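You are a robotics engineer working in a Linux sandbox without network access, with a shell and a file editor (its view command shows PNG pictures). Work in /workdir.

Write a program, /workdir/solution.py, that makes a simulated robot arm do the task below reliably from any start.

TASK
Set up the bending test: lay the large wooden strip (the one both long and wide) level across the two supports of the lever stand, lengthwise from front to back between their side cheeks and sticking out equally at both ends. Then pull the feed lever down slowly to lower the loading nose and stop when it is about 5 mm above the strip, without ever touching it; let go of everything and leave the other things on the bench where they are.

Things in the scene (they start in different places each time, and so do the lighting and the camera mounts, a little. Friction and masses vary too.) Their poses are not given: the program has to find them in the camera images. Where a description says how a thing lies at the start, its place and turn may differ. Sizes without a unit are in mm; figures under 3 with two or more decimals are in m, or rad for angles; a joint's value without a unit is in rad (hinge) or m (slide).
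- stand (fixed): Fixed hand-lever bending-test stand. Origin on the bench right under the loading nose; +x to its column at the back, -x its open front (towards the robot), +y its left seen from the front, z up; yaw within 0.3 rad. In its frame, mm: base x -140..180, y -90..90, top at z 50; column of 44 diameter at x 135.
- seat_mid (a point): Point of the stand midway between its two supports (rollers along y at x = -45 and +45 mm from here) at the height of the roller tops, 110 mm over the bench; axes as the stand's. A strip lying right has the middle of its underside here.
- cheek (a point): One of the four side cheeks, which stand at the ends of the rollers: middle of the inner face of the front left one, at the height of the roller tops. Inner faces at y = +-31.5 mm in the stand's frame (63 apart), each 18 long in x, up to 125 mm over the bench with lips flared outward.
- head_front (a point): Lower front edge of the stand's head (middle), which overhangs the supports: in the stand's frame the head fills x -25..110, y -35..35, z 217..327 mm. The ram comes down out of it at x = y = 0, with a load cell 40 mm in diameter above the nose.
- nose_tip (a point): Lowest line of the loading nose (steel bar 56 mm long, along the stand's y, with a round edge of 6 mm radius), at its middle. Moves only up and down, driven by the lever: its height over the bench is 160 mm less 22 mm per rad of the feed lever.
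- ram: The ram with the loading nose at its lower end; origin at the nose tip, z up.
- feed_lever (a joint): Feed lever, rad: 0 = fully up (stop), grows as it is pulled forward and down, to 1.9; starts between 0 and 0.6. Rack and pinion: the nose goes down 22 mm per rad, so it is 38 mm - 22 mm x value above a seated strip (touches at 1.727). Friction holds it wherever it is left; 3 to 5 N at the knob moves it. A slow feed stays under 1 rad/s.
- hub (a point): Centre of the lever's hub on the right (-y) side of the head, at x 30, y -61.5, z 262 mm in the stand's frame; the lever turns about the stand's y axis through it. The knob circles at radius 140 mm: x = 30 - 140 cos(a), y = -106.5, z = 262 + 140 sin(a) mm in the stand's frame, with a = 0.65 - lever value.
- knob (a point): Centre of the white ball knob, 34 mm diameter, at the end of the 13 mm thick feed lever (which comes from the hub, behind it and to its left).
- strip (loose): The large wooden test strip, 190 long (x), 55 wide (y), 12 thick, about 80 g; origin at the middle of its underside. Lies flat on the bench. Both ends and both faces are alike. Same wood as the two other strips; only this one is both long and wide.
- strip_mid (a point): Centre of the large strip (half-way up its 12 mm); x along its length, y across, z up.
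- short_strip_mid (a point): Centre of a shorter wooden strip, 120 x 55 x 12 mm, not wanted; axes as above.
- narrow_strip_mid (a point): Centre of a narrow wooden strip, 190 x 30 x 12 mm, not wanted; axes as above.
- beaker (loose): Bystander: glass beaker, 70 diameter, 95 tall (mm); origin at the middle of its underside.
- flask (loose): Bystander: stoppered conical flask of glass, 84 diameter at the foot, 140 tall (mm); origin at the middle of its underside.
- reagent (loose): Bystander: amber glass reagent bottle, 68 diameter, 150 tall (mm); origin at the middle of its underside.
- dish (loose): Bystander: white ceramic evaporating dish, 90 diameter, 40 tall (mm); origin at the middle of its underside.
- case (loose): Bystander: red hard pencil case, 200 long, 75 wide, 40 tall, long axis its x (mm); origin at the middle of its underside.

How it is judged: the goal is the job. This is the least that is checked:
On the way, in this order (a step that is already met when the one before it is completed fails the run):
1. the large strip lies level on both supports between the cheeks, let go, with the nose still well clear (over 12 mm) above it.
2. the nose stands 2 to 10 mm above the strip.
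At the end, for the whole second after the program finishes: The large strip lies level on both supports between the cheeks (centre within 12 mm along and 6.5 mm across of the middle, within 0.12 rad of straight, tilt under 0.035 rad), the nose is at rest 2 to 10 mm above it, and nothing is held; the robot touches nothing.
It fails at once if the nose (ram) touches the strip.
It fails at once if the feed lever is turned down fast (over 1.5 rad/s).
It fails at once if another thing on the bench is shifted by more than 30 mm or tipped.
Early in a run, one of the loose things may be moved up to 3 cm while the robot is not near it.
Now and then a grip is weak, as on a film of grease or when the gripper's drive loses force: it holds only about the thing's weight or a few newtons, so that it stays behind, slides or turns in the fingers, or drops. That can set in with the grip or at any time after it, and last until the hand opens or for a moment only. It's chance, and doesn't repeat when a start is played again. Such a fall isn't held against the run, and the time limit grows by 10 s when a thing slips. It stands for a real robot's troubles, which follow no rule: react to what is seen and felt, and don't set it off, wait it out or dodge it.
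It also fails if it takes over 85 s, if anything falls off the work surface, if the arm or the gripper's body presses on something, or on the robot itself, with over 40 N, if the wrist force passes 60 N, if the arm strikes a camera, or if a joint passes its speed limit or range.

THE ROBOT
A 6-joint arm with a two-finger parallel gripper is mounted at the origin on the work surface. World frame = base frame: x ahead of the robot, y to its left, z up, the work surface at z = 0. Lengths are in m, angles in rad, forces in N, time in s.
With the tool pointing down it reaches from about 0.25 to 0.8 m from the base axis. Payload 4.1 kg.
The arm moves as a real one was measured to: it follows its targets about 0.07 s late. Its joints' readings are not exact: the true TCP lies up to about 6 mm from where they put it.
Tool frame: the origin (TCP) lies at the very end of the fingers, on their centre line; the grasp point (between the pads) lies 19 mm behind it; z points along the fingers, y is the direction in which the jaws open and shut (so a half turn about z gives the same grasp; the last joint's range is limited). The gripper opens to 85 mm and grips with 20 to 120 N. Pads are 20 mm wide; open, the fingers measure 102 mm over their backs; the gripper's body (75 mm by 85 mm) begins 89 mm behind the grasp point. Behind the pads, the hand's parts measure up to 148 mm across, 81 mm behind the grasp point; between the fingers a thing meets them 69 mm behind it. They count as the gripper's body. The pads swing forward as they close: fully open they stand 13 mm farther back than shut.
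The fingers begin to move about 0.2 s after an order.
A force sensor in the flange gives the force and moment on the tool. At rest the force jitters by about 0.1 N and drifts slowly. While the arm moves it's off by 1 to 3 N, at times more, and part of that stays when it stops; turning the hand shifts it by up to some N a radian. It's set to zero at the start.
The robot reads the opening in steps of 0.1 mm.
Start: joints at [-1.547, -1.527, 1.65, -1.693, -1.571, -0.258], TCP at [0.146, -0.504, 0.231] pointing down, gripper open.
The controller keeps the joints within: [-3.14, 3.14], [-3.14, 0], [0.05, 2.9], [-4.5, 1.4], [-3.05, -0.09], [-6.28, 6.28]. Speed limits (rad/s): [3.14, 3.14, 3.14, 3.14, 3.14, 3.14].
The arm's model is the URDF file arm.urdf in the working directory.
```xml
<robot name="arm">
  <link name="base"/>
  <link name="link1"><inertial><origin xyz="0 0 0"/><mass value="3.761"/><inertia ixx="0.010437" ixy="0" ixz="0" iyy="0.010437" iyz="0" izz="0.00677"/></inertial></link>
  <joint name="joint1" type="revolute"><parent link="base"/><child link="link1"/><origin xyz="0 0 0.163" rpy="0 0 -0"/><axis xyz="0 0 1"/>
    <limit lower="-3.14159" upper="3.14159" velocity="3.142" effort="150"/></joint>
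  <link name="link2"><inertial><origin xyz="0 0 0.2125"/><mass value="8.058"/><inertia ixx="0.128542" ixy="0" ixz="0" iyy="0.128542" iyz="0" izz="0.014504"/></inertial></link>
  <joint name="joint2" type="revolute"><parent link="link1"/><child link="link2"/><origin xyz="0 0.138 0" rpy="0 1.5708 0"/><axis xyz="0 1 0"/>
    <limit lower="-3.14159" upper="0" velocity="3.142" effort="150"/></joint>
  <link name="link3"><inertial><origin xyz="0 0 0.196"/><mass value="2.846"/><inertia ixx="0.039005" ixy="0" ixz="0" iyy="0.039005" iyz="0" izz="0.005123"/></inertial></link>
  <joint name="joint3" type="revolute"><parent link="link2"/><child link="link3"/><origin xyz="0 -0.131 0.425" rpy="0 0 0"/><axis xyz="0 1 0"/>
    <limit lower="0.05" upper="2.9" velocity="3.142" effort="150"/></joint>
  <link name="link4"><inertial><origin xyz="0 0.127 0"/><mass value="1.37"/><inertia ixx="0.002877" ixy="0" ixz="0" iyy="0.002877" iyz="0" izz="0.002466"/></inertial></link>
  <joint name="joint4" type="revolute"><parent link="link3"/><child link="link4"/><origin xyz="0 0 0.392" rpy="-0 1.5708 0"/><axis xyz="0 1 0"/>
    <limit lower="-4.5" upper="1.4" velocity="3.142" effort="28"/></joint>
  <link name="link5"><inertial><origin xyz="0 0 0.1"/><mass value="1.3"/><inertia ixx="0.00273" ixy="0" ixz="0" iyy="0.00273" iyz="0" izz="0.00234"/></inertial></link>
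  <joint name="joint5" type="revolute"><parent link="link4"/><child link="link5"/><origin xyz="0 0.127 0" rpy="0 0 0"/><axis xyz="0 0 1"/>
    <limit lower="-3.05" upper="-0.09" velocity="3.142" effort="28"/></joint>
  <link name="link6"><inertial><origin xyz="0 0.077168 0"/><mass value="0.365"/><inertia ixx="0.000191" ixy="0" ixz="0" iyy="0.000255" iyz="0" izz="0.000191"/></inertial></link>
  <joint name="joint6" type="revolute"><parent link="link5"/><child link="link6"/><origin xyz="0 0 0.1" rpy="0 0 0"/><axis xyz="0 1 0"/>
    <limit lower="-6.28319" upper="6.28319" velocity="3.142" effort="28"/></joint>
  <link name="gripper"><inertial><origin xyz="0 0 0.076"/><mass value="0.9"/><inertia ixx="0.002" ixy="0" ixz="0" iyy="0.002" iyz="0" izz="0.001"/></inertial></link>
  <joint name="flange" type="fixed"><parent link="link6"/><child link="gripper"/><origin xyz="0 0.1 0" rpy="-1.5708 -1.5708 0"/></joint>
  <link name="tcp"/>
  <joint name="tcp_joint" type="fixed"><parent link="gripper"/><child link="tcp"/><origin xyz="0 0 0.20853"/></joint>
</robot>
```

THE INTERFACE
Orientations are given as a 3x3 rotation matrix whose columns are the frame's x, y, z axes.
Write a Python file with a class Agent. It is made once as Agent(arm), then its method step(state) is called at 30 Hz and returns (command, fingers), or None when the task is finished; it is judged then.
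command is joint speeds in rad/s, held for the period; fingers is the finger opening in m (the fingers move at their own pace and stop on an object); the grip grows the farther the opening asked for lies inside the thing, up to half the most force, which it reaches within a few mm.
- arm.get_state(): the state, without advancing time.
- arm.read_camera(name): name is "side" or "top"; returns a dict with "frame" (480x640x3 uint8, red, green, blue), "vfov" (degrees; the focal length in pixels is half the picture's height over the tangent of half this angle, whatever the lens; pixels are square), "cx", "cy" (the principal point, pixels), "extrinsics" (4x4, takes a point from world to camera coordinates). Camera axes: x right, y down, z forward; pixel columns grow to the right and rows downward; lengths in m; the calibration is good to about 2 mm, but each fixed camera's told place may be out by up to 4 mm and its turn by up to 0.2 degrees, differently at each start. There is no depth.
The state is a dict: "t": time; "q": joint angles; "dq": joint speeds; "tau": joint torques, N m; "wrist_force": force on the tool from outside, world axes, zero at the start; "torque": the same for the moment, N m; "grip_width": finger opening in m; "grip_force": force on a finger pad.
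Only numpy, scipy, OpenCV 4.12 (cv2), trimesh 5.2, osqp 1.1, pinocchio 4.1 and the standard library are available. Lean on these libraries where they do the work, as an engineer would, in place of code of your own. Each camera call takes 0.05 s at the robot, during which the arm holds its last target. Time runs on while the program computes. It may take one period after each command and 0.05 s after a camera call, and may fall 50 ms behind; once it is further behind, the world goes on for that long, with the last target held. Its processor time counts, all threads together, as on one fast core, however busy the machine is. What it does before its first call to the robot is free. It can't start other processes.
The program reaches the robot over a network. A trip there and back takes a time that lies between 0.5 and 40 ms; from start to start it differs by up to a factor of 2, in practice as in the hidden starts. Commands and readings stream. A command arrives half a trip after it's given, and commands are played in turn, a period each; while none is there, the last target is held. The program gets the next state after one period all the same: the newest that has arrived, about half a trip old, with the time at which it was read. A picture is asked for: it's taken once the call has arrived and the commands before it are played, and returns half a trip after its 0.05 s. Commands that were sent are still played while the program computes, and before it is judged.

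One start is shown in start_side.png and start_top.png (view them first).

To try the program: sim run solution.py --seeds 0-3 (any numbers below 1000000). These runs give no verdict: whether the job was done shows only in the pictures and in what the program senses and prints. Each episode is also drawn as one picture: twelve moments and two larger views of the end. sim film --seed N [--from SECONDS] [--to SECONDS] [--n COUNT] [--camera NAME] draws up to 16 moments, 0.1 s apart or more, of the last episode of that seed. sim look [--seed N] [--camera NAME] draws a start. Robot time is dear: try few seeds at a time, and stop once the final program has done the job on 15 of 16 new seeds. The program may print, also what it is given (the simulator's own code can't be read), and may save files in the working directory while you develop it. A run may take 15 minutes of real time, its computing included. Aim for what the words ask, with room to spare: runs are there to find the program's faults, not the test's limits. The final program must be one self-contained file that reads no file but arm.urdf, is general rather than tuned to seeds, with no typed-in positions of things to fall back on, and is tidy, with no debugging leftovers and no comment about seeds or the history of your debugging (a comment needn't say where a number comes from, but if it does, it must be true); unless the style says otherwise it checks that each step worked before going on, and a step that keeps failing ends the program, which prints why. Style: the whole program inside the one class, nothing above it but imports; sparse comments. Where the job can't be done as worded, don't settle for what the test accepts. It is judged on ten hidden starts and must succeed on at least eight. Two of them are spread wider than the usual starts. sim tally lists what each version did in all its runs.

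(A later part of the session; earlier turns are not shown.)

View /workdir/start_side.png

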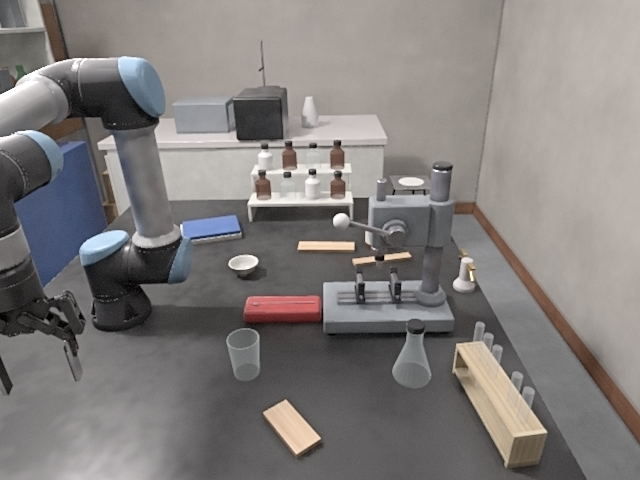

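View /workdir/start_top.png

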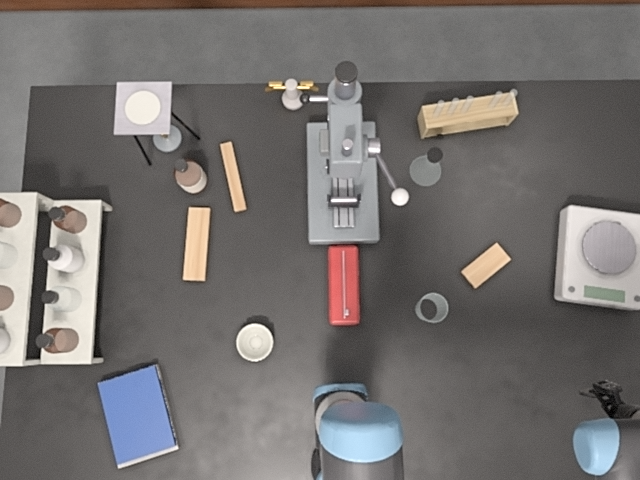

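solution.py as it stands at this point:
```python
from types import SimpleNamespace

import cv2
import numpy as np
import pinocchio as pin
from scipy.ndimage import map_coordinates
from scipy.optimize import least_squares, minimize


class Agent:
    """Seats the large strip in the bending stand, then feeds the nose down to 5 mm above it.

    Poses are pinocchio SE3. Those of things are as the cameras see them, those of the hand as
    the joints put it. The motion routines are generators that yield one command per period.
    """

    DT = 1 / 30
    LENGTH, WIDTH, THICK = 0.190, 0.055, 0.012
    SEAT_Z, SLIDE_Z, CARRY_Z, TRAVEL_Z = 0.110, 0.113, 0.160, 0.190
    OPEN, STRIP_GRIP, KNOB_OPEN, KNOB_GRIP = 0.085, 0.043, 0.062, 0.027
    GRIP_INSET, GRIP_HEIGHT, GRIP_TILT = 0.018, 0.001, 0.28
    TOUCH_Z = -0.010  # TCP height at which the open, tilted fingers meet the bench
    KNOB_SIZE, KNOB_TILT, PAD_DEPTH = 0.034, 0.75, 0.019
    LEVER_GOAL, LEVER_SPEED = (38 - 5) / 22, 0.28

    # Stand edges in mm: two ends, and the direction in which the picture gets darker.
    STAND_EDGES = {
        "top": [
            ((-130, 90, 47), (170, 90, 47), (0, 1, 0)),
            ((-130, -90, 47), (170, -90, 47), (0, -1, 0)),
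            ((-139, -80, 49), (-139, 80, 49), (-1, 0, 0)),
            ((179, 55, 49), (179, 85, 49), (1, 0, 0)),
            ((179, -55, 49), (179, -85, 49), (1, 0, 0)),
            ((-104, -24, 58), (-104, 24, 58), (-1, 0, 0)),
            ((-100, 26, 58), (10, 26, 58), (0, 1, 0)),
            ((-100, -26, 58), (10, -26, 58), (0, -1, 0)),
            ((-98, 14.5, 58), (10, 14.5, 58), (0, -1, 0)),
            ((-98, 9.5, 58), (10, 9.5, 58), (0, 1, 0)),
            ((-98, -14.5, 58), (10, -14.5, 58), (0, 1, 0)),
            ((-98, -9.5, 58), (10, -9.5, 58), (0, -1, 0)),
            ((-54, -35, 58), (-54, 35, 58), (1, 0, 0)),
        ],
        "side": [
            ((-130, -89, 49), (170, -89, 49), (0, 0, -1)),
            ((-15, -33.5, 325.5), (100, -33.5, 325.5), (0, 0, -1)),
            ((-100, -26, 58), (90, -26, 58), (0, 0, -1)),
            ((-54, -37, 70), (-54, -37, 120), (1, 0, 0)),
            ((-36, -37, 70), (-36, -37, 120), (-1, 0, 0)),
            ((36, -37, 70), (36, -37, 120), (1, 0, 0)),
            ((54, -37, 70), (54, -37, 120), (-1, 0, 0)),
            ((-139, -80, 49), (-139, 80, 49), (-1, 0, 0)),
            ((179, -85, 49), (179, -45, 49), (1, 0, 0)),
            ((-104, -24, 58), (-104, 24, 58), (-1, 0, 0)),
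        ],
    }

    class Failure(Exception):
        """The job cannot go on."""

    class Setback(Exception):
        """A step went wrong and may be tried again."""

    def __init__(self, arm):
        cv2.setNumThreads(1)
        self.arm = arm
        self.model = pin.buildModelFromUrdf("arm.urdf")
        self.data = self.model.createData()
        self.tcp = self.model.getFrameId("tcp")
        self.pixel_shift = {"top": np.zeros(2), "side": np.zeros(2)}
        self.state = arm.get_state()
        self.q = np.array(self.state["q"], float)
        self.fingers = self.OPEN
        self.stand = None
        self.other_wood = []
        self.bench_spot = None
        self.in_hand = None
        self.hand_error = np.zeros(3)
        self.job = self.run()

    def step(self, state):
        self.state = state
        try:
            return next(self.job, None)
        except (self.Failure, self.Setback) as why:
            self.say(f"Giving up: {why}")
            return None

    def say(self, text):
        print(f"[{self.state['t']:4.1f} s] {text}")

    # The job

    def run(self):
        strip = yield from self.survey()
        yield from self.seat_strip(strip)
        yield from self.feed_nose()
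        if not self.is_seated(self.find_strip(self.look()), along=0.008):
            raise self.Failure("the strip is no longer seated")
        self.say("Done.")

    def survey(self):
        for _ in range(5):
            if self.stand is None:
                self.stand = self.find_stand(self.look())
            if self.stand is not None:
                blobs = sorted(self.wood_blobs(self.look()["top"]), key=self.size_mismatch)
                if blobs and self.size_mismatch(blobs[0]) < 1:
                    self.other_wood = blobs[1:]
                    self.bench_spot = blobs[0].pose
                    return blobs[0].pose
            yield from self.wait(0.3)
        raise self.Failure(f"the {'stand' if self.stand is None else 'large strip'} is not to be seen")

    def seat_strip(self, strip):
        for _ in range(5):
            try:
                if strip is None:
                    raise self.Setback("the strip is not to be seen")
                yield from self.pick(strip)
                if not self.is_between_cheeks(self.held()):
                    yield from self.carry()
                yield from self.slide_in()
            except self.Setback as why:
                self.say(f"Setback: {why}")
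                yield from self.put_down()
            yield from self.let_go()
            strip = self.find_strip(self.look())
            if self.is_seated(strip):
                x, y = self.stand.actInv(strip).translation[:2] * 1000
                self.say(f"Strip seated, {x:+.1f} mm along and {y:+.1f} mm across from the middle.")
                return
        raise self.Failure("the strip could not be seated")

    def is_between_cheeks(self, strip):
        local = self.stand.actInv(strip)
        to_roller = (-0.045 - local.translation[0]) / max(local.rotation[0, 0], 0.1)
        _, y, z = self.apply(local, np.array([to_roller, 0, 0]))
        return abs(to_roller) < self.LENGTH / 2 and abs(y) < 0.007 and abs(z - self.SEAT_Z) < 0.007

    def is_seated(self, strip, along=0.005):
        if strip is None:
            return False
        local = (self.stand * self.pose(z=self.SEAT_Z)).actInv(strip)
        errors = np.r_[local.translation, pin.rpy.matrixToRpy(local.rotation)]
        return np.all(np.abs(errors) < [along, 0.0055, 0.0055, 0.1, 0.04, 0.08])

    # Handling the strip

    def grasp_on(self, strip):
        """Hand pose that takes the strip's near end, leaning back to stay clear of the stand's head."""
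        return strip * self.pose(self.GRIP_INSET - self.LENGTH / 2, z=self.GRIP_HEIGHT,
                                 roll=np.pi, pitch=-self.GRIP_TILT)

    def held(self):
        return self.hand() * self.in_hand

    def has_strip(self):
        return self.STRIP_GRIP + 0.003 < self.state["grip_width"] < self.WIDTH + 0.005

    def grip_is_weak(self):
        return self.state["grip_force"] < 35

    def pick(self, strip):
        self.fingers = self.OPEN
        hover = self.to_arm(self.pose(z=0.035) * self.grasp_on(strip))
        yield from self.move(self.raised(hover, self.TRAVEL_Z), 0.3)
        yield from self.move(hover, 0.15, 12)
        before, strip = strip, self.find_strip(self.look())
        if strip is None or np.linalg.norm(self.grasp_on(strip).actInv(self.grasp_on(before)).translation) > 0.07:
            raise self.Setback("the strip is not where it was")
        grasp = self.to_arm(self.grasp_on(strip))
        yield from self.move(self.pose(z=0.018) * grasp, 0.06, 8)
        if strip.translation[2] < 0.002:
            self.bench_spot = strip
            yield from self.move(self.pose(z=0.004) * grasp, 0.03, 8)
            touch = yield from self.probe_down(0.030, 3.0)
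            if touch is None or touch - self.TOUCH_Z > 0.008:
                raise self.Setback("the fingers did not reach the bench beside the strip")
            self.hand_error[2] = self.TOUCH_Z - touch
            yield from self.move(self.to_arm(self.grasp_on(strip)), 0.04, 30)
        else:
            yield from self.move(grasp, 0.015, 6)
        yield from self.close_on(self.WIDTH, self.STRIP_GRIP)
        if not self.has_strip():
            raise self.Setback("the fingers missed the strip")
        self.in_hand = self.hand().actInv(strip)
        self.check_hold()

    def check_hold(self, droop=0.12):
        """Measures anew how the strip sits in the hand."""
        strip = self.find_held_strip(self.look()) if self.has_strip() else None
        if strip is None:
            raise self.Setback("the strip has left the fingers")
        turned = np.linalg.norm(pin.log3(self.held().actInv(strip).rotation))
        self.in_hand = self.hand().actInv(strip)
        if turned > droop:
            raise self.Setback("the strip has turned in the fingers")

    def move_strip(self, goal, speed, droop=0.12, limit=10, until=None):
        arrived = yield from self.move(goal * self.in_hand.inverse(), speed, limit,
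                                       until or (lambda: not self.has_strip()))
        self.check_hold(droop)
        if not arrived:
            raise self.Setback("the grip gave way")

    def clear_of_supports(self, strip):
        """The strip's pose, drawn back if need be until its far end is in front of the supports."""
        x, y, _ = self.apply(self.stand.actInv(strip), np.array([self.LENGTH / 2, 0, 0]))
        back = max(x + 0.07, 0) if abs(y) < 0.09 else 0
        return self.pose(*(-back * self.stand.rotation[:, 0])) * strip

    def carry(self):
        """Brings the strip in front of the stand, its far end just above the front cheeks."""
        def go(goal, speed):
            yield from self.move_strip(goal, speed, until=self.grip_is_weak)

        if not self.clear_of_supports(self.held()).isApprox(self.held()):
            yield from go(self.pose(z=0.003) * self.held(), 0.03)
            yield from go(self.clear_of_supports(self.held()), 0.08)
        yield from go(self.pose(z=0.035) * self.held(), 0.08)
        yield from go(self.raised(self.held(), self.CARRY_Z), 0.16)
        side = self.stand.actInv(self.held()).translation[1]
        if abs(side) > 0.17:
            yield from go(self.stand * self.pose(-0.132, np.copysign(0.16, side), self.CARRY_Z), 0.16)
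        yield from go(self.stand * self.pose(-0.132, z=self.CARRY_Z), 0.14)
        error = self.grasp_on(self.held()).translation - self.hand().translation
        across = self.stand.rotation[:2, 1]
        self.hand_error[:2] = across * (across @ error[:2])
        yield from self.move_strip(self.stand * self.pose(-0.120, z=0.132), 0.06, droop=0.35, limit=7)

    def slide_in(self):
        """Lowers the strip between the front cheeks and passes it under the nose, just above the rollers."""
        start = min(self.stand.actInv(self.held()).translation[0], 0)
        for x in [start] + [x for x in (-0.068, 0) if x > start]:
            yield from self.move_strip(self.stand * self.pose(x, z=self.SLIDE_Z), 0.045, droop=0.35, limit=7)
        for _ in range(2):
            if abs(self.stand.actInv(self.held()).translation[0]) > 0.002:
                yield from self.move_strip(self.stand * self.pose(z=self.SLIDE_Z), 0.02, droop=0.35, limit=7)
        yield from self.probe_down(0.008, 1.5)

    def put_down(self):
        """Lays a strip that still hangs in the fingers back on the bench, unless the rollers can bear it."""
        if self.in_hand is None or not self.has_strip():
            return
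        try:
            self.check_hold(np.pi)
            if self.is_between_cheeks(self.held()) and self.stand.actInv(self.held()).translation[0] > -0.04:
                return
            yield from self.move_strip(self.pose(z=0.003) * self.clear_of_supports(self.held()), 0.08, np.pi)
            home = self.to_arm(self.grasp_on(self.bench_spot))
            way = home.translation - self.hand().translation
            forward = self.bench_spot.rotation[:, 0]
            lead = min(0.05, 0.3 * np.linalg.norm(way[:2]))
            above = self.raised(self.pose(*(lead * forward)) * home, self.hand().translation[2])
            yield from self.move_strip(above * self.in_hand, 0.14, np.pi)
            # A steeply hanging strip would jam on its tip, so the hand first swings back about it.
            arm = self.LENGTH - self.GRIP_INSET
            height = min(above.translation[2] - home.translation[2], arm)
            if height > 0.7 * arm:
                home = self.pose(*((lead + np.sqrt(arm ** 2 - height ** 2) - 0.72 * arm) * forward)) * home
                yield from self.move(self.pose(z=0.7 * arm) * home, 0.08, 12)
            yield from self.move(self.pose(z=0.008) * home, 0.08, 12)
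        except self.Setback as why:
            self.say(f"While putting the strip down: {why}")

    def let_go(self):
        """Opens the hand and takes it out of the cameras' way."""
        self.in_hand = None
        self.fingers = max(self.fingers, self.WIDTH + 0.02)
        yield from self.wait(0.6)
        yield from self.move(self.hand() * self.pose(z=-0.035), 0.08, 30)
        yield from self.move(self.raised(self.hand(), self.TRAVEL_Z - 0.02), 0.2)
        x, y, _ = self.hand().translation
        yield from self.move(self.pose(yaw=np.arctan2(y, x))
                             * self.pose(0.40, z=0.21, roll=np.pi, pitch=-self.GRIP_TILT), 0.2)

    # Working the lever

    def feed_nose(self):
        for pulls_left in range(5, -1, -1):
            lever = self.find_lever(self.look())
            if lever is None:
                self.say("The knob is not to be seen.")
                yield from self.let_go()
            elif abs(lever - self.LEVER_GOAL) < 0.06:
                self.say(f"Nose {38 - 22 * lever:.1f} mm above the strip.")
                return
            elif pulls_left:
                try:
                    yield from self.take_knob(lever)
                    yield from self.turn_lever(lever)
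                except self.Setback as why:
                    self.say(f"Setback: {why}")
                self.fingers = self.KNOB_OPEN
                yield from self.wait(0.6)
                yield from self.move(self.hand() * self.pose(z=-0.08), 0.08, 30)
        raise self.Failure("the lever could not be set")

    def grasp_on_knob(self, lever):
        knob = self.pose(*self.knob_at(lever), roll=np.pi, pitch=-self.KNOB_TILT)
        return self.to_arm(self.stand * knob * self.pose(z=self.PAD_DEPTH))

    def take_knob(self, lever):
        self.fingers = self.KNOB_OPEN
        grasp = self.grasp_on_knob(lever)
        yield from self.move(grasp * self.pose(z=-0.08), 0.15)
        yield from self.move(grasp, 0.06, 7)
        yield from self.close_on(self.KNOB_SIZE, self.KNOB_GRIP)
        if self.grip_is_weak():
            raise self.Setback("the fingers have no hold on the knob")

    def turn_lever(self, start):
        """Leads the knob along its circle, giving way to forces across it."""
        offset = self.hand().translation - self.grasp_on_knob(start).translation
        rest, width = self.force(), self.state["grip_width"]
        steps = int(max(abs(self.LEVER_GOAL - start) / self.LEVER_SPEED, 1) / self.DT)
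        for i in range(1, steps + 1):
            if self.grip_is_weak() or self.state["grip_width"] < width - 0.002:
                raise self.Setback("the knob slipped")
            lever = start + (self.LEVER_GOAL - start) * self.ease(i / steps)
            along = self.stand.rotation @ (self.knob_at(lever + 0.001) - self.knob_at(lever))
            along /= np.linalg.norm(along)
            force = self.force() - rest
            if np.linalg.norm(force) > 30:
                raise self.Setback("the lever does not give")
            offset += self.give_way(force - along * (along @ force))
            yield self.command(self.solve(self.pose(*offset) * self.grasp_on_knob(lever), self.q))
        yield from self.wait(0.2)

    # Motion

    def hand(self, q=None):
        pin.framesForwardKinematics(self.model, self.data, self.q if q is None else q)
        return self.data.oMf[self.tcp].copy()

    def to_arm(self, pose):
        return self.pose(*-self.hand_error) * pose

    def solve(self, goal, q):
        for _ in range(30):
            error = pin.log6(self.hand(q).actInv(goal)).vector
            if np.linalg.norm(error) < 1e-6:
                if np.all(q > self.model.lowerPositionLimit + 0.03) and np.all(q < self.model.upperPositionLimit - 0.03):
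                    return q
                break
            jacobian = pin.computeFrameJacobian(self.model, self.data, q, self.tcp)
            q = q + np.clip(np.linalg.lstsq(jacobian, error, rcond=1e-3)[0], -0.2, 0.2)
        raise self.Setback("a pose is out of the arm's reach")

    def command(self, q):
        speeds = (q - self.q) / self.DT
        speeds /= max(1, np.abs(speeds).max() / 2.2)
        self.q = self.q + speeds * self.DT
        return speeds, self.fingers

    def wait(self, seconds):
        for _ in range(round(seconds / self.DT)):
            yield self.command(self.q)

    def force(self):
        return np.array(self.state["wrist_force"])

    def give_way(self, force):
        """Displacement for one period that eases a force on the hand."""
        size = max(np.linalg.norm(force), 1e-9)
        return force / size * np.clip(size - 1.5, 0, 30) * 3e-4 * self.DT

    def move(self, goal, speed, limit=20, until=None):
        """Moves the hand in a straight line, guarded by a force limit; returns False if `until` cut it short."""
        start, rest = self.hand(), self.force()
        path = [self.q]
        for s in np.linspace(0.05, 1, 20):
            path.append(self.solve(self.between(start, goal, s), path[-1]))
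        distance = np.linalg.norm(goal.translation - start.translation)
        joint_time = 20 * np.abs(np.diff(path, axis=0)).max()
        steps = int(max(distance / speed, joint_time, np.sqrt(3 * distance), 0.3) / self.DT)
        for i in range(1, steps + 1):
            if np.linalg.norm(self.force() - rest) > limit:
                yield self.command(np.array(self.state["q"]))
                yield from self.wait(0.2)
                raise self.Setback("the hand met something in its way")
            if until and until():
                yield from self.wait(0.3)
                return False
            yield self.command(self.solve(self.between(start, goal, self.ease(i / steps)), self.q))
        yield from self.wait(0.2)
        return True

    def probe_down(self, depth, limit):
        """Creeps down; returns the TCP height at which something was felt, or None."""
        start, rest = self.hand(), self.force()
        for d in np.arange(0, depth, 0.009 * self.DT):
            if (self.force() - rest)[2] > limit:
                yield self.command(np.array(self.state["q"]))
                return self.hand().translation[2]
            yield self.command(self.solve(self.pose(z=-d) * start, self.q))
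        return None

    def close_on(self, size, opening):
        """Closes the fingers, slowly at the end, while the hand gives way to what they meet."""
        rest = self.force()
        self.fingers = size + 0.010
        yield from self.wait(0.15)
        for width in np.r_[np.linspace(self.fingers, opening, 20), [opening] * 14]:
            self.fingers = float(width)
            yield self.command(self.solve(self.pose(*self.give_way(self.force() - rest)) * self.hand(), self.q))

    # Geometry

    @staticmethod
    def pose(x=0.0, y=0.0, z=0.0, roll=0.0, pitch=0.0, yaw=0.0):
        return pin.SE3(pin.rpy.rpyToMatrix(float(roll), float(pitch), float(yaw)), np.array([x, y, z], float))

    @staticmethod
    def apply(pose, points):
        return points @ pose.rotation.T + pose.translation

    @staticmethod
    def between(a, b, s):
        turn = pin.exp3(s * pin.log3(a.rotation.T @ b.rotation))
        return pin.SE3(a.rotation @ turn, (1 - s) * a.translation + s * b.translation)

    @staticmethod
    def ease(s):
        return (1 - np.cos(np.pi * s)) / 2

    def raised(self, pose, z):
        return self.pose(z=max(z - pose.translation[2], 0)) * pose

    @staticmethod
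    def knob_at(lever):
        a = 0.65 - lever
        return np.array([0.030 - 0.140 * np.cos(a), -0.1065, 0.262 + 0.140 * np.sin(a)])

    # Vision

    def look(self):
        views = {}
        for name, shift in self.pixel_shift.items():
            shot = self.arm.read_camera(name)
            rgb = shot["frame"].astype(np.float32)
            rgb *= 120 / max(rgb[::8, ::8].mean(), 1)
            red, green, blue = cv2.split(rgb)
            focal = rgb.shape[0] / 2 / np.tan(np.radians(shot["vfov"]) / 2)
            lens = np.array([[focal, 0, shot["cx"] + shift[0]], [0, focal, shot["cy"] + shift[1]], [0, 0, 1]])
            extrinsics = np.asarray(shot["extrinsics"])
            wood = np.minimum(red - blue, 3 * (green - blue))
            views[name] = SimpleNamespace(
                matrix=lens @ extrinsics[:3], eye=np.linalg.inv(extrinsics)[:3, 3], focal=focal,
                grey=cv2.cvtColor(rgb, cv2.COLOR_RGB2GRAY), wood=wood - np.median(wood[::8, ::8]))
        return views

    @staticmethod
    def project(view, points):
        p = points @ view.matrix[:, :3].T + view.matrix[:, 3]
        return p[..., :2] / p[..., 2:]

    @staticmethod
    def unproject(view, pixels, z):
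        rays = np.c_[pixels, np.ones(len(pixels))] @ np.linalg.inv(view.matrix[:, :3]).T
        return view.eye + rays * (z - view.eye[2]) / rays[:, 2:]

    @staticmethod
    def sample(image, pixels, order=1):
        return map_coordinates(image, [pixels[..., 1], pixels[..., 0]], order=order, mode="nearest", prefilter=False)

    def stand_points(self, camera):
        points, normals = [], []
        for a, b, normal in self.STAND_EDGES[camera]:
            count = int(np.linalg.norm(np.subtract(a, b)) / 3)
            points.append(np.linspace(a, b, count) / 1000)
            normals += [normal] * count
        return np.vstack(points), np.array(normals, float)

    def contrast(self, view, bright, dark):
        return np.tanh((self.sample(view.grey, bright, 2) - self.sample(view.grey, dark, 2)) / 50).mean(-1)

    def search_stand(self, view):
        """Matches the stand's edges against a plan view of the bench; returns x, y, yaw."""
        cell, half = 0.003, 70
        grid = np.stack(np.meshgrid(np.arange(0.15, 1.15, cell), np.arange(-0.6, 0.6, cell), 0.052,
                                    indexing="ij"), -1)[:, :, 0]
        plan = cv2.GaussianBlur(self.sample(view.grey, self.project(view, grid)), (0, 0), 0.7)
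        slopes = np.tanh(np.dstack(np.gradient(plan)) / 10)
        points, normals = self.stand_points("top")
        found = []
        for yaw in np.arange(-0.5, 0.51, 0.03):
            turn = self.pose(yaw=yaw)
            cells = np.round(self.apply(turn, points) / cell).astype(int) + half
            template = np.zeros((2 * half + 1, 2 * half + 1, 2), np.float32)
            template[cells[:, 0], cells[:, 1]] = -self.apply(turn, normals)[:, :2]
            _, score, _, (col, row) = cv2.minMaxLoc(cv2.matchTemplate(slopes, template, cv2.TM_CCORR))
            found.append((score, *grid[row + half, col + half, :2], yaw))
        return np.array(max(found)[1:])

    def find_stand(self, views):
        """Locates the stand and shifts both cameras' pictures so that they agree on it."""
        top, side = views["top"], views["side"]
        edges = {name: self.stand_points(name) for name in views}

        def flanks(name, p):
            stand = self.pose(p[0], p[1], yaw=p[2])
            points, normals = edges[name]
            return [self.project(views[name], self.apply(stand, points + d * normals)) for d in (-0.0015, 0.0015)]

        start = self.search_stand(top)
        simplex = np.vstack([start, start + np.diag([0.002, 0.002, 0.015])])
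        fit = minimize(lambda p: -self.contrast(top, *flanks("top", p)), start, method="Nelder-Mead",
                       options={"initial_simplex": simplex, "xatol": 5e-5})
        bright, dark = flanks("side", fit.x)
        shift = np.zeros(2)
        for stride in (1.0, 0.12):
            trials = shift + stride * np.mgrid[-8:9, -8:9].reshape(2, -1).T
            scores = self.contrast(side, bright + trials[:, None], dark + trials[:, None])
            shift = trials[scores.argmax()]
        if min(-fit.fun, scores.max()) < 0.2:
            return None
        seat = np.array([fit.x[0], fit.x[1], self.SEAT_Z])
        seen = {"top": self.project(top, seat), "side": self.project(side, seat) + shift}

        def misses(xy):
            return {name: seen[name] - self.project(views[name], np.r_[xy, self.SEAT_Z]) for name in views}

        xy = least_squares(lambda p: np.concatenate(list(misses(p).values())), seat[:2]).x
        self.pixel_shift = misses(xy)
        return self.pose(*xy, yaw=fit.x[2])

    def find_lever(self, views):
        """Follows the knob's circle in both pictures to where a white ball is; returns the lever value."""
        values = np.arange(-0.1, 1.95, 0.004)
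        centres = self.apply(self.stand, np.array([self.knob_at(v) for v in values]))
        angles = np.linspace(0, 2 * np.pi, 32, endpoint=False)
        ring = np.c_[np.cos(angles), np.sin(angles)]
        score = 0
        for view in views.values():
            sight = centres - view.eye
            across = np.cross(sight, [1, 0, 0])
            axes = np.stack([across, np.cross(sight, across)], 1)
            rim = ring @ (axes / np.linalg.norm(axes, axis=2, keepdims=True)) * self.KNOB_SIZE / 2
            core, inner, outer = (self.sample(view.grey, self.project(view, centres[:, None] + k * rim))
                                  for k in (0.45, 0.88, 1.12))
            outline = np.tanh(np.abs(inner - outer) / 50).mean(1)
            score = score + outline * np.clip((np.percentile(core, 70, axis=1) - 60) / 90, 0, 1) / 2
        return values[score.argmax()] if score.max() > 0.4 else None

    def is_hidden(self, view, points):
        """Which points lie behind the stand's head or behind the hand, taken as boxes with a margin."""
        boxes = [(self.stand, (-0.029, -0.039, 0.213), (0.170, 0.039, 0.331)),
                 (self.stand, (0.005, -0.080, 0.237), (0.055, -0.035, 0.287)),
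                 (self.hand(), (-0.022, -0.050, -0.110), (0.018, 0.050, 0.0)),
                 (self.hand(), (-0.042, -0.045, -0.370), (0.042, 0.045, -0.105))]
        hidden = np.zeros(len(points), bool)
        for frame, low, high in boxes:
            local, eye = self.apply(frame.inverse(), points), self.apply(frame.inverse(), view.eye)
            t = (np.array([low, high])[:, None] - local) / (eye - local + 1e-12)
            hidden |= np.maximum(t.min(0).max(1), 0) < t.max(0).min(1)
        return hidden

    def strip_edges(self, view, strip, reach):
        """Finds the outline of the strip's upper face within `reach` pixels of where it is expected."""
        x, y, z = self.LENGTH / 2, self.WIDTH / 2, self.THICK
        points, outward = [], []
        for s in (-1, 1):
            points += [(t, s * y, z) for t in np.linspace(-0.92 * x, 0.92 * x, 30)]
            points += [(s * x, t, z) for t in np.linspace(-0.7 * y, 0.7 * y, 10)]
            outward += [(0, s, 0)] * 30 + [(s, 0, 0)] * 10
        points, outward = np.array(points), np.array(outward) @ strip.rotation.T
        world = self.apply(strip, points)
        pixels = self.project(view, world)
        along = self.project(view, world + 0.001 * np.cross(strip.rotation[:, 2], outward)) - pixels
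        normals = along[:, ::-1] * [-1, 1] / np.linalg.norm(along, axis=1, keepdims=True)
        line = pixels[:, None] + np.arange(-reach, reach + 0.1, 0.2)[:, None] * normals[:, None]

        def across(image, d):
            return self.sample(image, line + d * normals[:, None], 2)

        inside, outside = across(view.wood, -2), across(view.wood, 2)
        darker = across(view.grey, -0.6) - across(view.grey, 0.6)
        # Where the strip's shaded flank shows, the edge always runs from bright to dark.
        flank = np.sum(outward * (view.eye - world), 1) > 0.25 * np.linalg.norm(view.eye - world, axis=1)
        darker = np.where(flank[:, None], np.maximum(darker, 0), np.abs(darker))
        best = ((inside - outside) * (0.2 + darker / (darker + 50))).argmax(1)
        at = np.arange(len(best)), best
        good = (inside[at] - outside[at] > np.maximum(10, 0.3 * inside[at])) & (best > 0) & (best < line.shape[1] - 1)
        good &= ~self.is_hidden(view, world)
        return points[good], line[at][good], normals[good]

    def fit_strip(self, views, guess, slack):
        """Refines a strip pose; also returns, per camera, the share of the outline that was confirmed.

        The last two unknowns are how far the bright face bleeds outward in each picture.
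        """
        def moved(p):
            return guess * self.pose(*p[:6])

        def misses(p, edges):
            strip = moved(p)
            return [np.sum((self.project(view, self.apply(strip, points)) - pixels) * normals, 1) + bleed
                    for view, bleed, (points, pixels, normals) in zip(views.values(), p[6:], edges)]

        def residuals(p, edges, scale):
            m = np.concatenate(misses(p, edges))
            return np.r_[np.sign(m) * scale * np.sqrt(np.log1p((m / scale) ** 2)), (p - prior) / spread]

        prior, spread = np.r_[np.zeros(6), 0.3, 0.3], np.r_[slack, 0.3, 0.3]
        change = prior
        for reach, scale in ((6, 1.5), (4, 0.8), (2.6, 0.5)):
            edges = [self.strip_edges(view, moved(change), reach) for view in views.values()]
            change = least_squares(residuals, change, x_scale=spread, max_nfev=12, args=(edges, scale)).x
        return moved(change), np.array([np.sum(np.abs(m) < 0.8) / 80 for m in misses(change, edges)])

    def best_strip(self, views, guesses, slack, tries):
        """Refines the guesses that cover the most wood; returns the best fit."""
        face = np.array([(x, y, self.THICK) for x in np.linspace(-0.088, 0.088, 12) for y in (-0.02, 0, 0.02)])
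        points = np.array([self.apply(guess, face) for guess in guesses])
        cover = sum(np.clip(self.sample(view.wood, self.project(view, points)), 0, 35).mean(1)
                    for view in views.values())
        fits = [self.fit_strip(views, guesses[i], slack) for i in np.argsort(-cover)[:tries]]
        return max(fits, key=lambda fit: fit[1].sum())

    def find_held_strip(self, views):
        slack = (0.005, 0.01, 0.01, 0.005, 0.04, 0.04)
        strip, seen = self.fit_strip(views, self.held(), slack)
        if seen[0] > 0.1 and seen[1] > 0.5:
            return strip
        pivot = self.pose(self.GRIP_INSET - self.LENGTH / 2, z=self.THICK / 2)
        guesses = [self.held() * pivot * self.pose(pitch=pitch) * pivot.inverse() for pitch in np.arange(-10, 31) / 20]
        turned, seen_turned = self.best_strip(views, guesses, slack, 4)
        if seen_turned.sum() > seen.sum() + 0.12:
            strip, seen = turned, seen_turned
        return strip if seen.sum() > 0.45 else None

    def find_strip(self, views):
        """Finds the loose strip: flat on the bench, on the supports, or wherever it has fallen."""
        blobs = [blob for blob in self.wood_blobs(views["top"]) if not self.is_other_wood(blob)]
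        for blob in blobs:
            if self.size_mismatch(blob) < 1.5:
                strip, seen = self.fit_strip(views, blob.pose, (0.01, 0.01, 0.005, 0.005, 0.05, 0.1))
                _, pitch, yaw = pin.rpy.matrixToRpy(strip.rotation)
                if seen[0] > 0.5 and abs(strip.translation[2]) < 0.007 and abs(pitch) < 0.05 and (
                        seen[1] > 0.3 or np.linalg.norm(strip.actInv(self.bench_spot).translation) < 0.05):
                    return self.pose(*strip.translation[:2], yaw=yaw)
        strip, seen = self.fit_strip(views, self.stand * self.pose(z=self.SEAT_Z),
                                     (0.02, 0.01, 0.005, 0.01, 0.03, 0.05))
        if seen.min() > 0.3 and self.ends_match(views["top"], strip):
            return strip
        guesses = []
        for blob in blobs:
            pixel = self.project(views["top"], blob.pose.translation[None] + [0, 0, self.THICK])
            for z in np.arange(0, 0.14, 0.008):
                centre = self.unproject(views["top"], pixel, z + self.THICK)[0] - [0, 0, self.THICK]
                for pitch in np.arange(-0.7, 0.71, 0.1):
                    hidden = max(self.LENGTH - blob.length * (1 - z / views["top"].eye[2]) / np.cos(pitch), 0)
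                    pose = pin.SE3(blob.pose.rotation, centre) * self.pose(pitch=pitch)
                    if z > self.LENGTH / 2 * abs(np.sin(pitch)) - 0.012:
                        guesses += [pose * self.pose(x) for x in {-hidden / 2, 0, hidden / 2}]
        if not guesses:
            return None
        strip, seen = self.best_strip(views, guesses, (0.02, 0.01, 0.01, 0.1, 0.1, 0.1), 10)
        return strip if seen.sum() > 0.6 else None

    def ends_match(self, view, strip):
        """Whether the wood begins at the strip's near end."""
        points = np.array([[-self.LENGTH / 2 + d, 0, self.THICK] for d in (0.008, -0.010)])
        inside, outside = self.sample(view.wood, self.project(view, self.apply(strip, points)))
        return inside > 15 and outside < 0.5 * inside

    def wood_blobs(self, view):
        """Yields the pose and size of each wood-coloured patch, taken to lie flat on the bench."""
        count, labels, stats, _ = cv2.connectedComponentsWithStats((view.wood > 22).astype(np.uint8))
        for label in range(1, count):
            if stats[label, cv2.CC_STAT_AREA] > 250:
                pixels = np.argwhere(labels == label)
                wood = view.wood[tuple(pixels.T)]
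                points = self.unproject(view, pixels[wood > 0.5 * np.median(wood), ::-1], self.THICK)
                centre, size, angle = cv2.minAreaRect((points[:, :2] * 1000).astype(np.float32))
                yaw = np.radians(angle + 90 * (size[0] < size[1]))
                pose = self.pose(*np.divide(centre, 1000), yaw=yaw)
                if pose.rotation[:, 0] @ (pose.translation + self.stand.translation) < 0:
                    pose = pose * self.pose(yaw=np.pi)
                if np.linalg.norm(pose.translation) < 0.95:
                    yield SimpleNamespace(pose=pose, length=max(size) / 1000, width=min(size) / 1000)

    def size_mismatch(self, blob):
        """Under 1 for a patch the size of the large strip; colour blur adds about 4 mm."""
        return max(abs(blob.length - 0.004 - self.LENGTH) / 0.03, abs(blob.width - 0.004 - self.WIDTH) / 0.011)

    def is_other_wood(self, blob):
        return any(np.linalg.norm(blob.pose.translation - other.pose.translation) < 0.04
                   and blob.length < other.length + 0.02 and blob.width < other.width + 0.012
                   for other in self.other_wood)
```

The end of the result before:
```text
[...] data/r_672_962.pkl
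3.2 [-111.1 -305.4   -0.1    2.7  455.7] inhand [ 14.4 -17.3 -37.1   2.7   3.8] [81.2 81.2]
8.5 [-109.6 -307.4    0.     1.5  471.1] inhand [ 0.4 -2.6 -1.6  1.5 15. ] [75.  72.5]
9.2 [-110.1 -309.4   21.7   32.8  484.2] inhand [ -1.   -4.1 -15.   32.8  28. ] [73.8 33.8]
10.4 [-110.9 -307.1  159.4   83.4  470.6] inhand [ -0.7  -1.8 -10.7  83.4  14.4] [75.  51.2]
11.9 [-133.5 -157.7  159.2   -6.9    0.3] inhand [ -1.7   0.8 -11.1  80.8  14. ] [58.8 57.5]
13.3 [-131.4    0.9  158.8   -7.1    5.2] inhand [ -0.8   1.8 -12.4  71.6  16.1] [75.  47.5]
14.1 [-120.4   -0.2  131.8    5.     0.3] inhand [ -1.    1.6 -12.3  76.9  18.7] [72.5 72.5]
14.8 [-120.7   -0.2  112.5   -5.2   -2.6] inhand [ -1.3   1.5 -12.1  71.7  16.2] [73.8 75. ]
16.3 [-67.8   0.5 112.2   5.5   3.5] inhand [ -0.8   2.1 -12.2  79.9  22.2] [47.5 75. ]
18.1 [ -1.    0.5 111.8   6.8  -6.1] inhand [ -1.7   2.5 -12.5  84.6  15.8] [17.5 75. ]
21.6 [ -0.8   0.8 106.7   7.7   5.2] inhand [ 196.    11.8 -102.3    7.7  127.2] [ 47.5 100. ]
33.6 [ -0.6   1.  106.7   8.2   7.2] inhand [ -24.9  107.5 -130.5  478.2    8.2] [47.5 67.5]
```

```bash
cd /workdir; python - <<'E'
s=open('solution.py').read()
def rep(a,b):
    global s
    assert a in s,a
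    s=s.replace(a,b)
rep('''        for _ in range(5):
            if self.stand is None:''','''        for threshold in (22, 22, 30, 38, 46, 15):
            if self.stand is None:''')
rep('self.wood_blobs(self.look()["top"])','self.wood_blobs(self.look()["top"], threshold)')
rep('def wood_blobs(self, view):','def wood_blobs(self, view, threshold=22):');rep('view.wood > 22','view.wood > threshold')
rep('''        before, strip = strip, self.find_strip(self.look())
        if strip is None or np.linalg.norm(self.grasp_on(strip).actInv(self.grasp_on(before)).translation) > 0.07:
''','''        strip = self.find_strip_near(self.look(), strip)
        if strip is None:
''')
rep('''        if strip.translation[2] < 0.002:''','''        if self.is_on_bench(strip):''')
rep('''    def is_between_cheeks''','''    def is_on_bench(self, strip):
        return strip.translation[2] < 0.010 and strip.rotation[2, 2] > np.cos(0.08)

    def is_between_cheeks''')
rep('''    def raised(''','''    def flattened(self, pose):
        return self.pose(*pose.translation[:2], yaw=pin.rpy.matrixToRpy(pose.rotation)[2])

    def raised(''')
i=s.index('                _, pitch, yaw = pin');j=s.index('        strip, seen = self.fit_strip(views, self.stand * self.pose(z=self.SEAT_Z),')
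s=s[:i]+'''                near_spot = np.linalg.norm(strip.translation - self.bench_spot.translation) < 0.07
                if self.is_on_bench(strip) and seen[0] > 0.5 and (seen[1] > 0.4 or near_spot):
                    return self.flattened(strip)
'''+s[j:]
rep('''        return strip if seen.sum() > 0.6 else None
''','''        if seen.sum() < 0.6:
            return None
        return self.flattened(strip) if self.is_on_bench(strip) else strip

    def find_strip_near(self, views, before):
        """Finds the strip again just before the grasp; on the bench it may have been moved meanwhile."""
        if not self.is_on_bench(before):
            strip, seen = self.fit_strip(views, before, (0.003, 0.003, 0.003, 0.02, 0.02, 0.02))
            return strip if seen.sum() > 0.45 else None
        shifts = np.arange(-0.036, 0.037, 0.006)
        guesses = [before * self.pose(x, y, yaw=yaw) for x in shifts for y in shifts for yaw in np.arange(-3, 4) / 10]
        strip, seen = self.best_strip(views, guesses, (0.01, 0.01, 0.005, 0.005, 0.01, 0.1), 5)
        return self.flattened(strip) if seen[0] > 0.4 else None
''')
rep('''        points = np.array([self.apply(guess, face) for guess in guesses])
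        cover = sum(np.clip(self.sample(view.wood, self.project(view, points)), 0, 35).mean(1)
                    for view in views.values())
''','''        points = np.vstack([self.apply(guess, face) for guess in guesses])
        cover = 0
        for view in views.values():
            wood = np.clip(self.sample(view.wood, self.project(view, points)) / 35, 0, 1)
            cover = cover + np.maximum(wood, 0.4 * self.is_hidden(view, points)).reshape(len(guesses), -1).mean(1)
''')
i=s.index('    def move_strip');j=s.index('    def clear_of_supports')
s=s[:i]+'''    def move_strip(self, goal, speed, droop=0.12, limit=10, firm=False):
        """Takes the held strip to `goal` and checks it there; with `firm`, a weak grip stops the move."""
        def trouble():
            return not self.has_strip() or (firm and self.grip_is_weak())

        for _ in range(3):
            arrived = yield from self.move(goal * self.in_hand.inverse(), speed, limit, trouble)
            self.check_hold(droop)
            if arrived:
                return
            if trouble():
                break
        raise self.Setback("the grip gave way")

'''+s[j:]
rep('speed, until=self.grip_is_weak)','speed, firm=True)')
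open('solution.py','w').write(s)
E
cat > inject.py <<'E'

_B=Agent
VERB=False
class Agent(_B):
    # stand xy -> (trigger, opening, duration)
    S={(667,-42):('lift',.0545,99),(647,48):('y120',.0545,99),(644,3):('y100',.062,.6),(672,-38):('y20',.062,.6),
       (664,4):('x-90',.0545,99),(660,31):('y200',.0548,.5),(651,-16):('knob',.0338,99),(656,39):('x-30',.062,.6)}
    t0=None;over=False
    def find_strip(s,v):
        r=super().find_strip(v); s.say(f'free {None if r is None else s.rel(r)}')
        if r is not None: s.fits.append((len(s.shots)-2,None,r.homogeneous))
        return r
    def find_held_strip(s,v):
        r=super().find_held_strip(v)
        if s.t0 and s.state['t']<s.t0+8:
            s.say(f'held {None if r is None else s.rel(r)} grip {s.state["grip_force"]:.0f}')
            if r is not None: s.fits.append((len(s.shots)-2,None,r.homogeneous))
        return r
    def step(s,st):
        r=super().step(st)
        if r is None or s.stand is None or s.over: return r
        k=min(s.S,key=lambda k:np.linalg.norm(k-s.stand.translation[:2]*1e3));trig,w,dur=s.S[k]
        if s.t0 is None:
            go=False
            if trig=='knob': go=s.fingers<.028 and s.hand().translation[2]<.23
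            elif s.in_hand is not None:
                p=s.rel(s.held())
                go=p[2]>90 if trig=='lift' else abs(p[1])<int(trig[1:]) if trig[0]=='y' else abs(p[1])<10 and p[0]>int(trig[1:])
            if go: s.t0=st['t']; s.say(f'INJECT {s.S[k]}')
        if s.t0 is not None:
            if st['t']>s.t0+dur or s.fingers>.06: s.over=True
            else: return r[0],w
        return r
E
cat solution.py devtail.py inject.py > dev.py; sim run dev.py --seeds 0-7
```

```text
seed 0: ran (49.07 s, 0.84 s of it while the program computed)
  peaks (forces smoothed over 0.04 s; joint_speed as a share of its limit): {'wrist_N': 18.86, 'joint_speed': 0.51}
  printed:
    [ 9.3 s] INJECT ('lift', 0.0545, 99)
    [ 9.9 s] held [ -96.2 -332.9   75.7    4.7 1020.   273. ] grip 7
    [ 9.9 s] Setback: the strip has turned in the fingers
    [ 9.9 s] held [ -96.6 -333.1   76.5   -0.7 1014.2  268. ] grip 7
    [10.8 s] held [ -97.2 -333.5   79.4   -9.2 1015.5  259.1] grip 7
    [11.5 s] held [ -97.1 -333.4   79.5  -11.5 1015.4  257.7] grip 7
    [17.0 s] free [ -86.3 -333.2    0.     0.    -0.   301.7]
    [37.6 s] free [  1.4  -0.1 109.2   0.8  -1.   -4.6]
    [37.6 s] Strip seated, +1.4 mm along and -0.1 mm across from the middle.
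    [47.5 s] Nose 4.8 mm above the strip.
    [47.5 s] free [  1.2  -0.1 109.1   0.1   0.2  -5.3]
    [47.5 s] Done.
    data/r_667_958.pkl
seed 1: ran (51.91 s, 1.09 s of it while the program computed)
  peaks (forces smoothed over 0.04 s; joint_speed as a share of its limit): {'wrist_N': 35.12, 'joint_speed': 0.51}
  printed:
    [15.1 s] INJECT ('y120', 0.0545, 99)
    [15.6 s] held [-152.1   75.7  107.9   36.2  674.4   54.7] grip 6
    [15.6 s] Setback: the strip has turned in the fingers
    [15.6 s] held [-152.4   75.7  108.1   38.   666.    58.5] grip 6
    [16.5 s] held [-153.9   75.6  107.3   39.2  682.5   59.1] grip 6
    [17.8 s] While putting the strip down: the hand met something in its way
    [20.2 s] free [-206.3  107.     0.     0.    -0.   208.5]
    [38.7 s] free [  1.    0.3 110.1   0.5  -0.7  -5.6]
    [38.7 s] Strip seated, +1.0 mm along and +0.3 mm across from the middle.
    [50.3 s] Nose 5.0 mm above the strip.
    [50.3 s] free [  1.4   0.3 110.6   0.7   6.   -5.8]
    [50.3 s] Done.
    data/r_647_1048.pkl
seed 2: ran (48.85 s, 0.93 s of it while the program computed)
  peaks (forces smoothed over 0.04 s; joint_speed as a share of its limit): {'wrist_N': 18.43, 'joint_speed': 0.5}
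  printed:
    [14.9 s] INJECT ('y100', 0.062, 0.6)
    [15.4 s] Setback: the strip has left the fingers
    [17.9 s] free [-169.   118.6    0.     0.    -0.   203.3]
    [36.9 s] free [  0.8  -0.1 107.3   1.4  -1.6  -6.9]
    [36.9 s] Strip seated, +0.8 mm along and -0.1 mm across from the middle.
    [47.2 s] Nose 5.3 mm above the strip.
    [47.2 s] free [  0.9  -0.1 107.3   1.    2.5  -6.1]
    [47.2 s] Done.
    data/r_644_1003.pkl
seed 3: ran (46.18 s, 0.92 s of it while the program computed)
  peaks (forces smoothed over 0.04 s; joint_speed as a share of its limit): {'wrist_N': 15.02, 'joint_speed': 0.47}
  printed:
    [12.7 s] INJECT ('y20', 0.062, 0.6)
    [13.3 s] Setback: the strip has left the fingers
    [15.6 s] free [-147.4   -0.1   47.7  161.5 -164.    -9.3]
    [32.6 s] free [ -3.4  -0.1 106.7   1.3  13.3  -5.5]
    [32.6 s] Strip seated, -3.4 mm along and -0.1 mm across from the middle.
    [44.6 s] Nose 5.3 mm above the strip.
    [44.6 s] free [ -3.    0.1 106.2   1.4  16.   -1.4]
    [44.6 s] Done.
    data/r_672_962.pkl
seed 4: ran (33.68 s, 0.38 s of it while the program computed)
  peaks (forces smoothed over 0.04 s; joint_speed as a share of its limit): {'wrist_N': 20.31, 'joint_speed': 0.47}
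  printed:
    [15.8 s] INJECT ('x-90', 0.0545, 99)
    [16.5 s] held [-67.9   0.1 112.6   0.4  15.5   0. ] grip 8
    [18.3 s] held [  0.2   0.5 111.9   0.2   9.3  -4.5] grip 8
    [21.6 s] free [  0.3   0.5 111.4   2.1   6.5  -1.3]
    [21.6 s] Strip seated, +0.3 mm along and +0.5 mm across from the middle.
    [32.1 s] Nose 4.9 mm above the strip.
    [32.1 s] free [  0.3   0.4 111.8   1.4   9.   -6.7]
    [32.1 s] Done.
    data/r_664_1001.pkl
seed 5: stopped at 17.68 s: the force at the wrist passed 60 N (17.68 s, 1.06 s of it while the program computed)
  peaks (forces smoothed over 0.04 s; joint_speed as a share of its limit): {'wrist_N': 70.32, 'joint_speed': 0.38}
  printed:
    [11.4 s] INJECT ('y200', 0.0548, 0.5)
    [12.0 s] held [-201.7 -163.3   81.2  152.  1262.2  147.8] grip 3
    [12.0 s] Setback: the strip has turned in the fingers
    [12.0 s] held None grip 3
    [12.0 s] While putting the strip down: the strip has left the fingers
    [14.7 s] free [-271.3 -164.7    0.     0.    -0.     9.7]
seed 6: ran (41.07 s, 0.39 s of it while the program computed)
  peaks (forces smoothed over 0.04 s; joint_speed as a share of its limit): {'wrist_N': 16.05, 'joint_speed': 0.5}
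  printed:
    [24.3 s] free [ -0.3   0.4 110.6   2.8   7.3  -1.9]
    [24.3 s] Strip seated, -0.3 mm along and +0.4 mm across from the middle.
    [29.6 s] INJECT ('knob', 0.0338, 99)
    [29.9 s] Setback: the knob slipped
    [39.5 s] Nose 4.6 mm above the strip.
    [39.5 s] free [ -0.6   0.2 110.8   2.4   3.8  -7.7]
    [39.5 s] Done.
    data/r_651_984.pkl
seed 7: ran (44.96 s, 0.33 s of it while the program computed)
  peaks (forces smoothed over 0.04 s; joint_speed as a share of its limit): {'wrist_N': 15.89, 'joint_speed': 0.5}
  printed:
    [19.0 s] INJECT ('x-30', 0.062, 0.6)
    [19.6 s] Setback: the strip has left the fingers
    [22.3 s] free [-18.    0.2 109.    2.2  -3.5  -3. ]
    [32.1 s] free [  1.    0.1 108.8   3.8   4.1   9.1]
    [32.1 s] Strip seated, +1.0 mm along and +0.1 mm across from the middle.
    [43.4 s] Nose 4.7 mm above the strip.
    [43.4 s] free [  0.9   0.1 108.8   2.4  11.4   8.5]
    [43.4 s] Done.
    data/r_654_1039.pkl
seed 0 drawn, picture: /workdir/pics/film_25_0.png
seed 1 drawn, picture: /workdir/pics/film_25_1.png
seed 2 drawn, picture: /workdir/pics/film_25_2.png
seed 3 drawn, picture: /workdir/pics/film_25_3.png
seed 4 drawn, picture: /workdir/pics/film_25_4.png
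seed 5 drawn, picture: /workdir/pics/film_25_5.png
seed 6 drawn, picture: /workdir/pics/film_25_6.png
seed 7 drawn, picture: /workdir/pics/film_25_7.png
8 run
```

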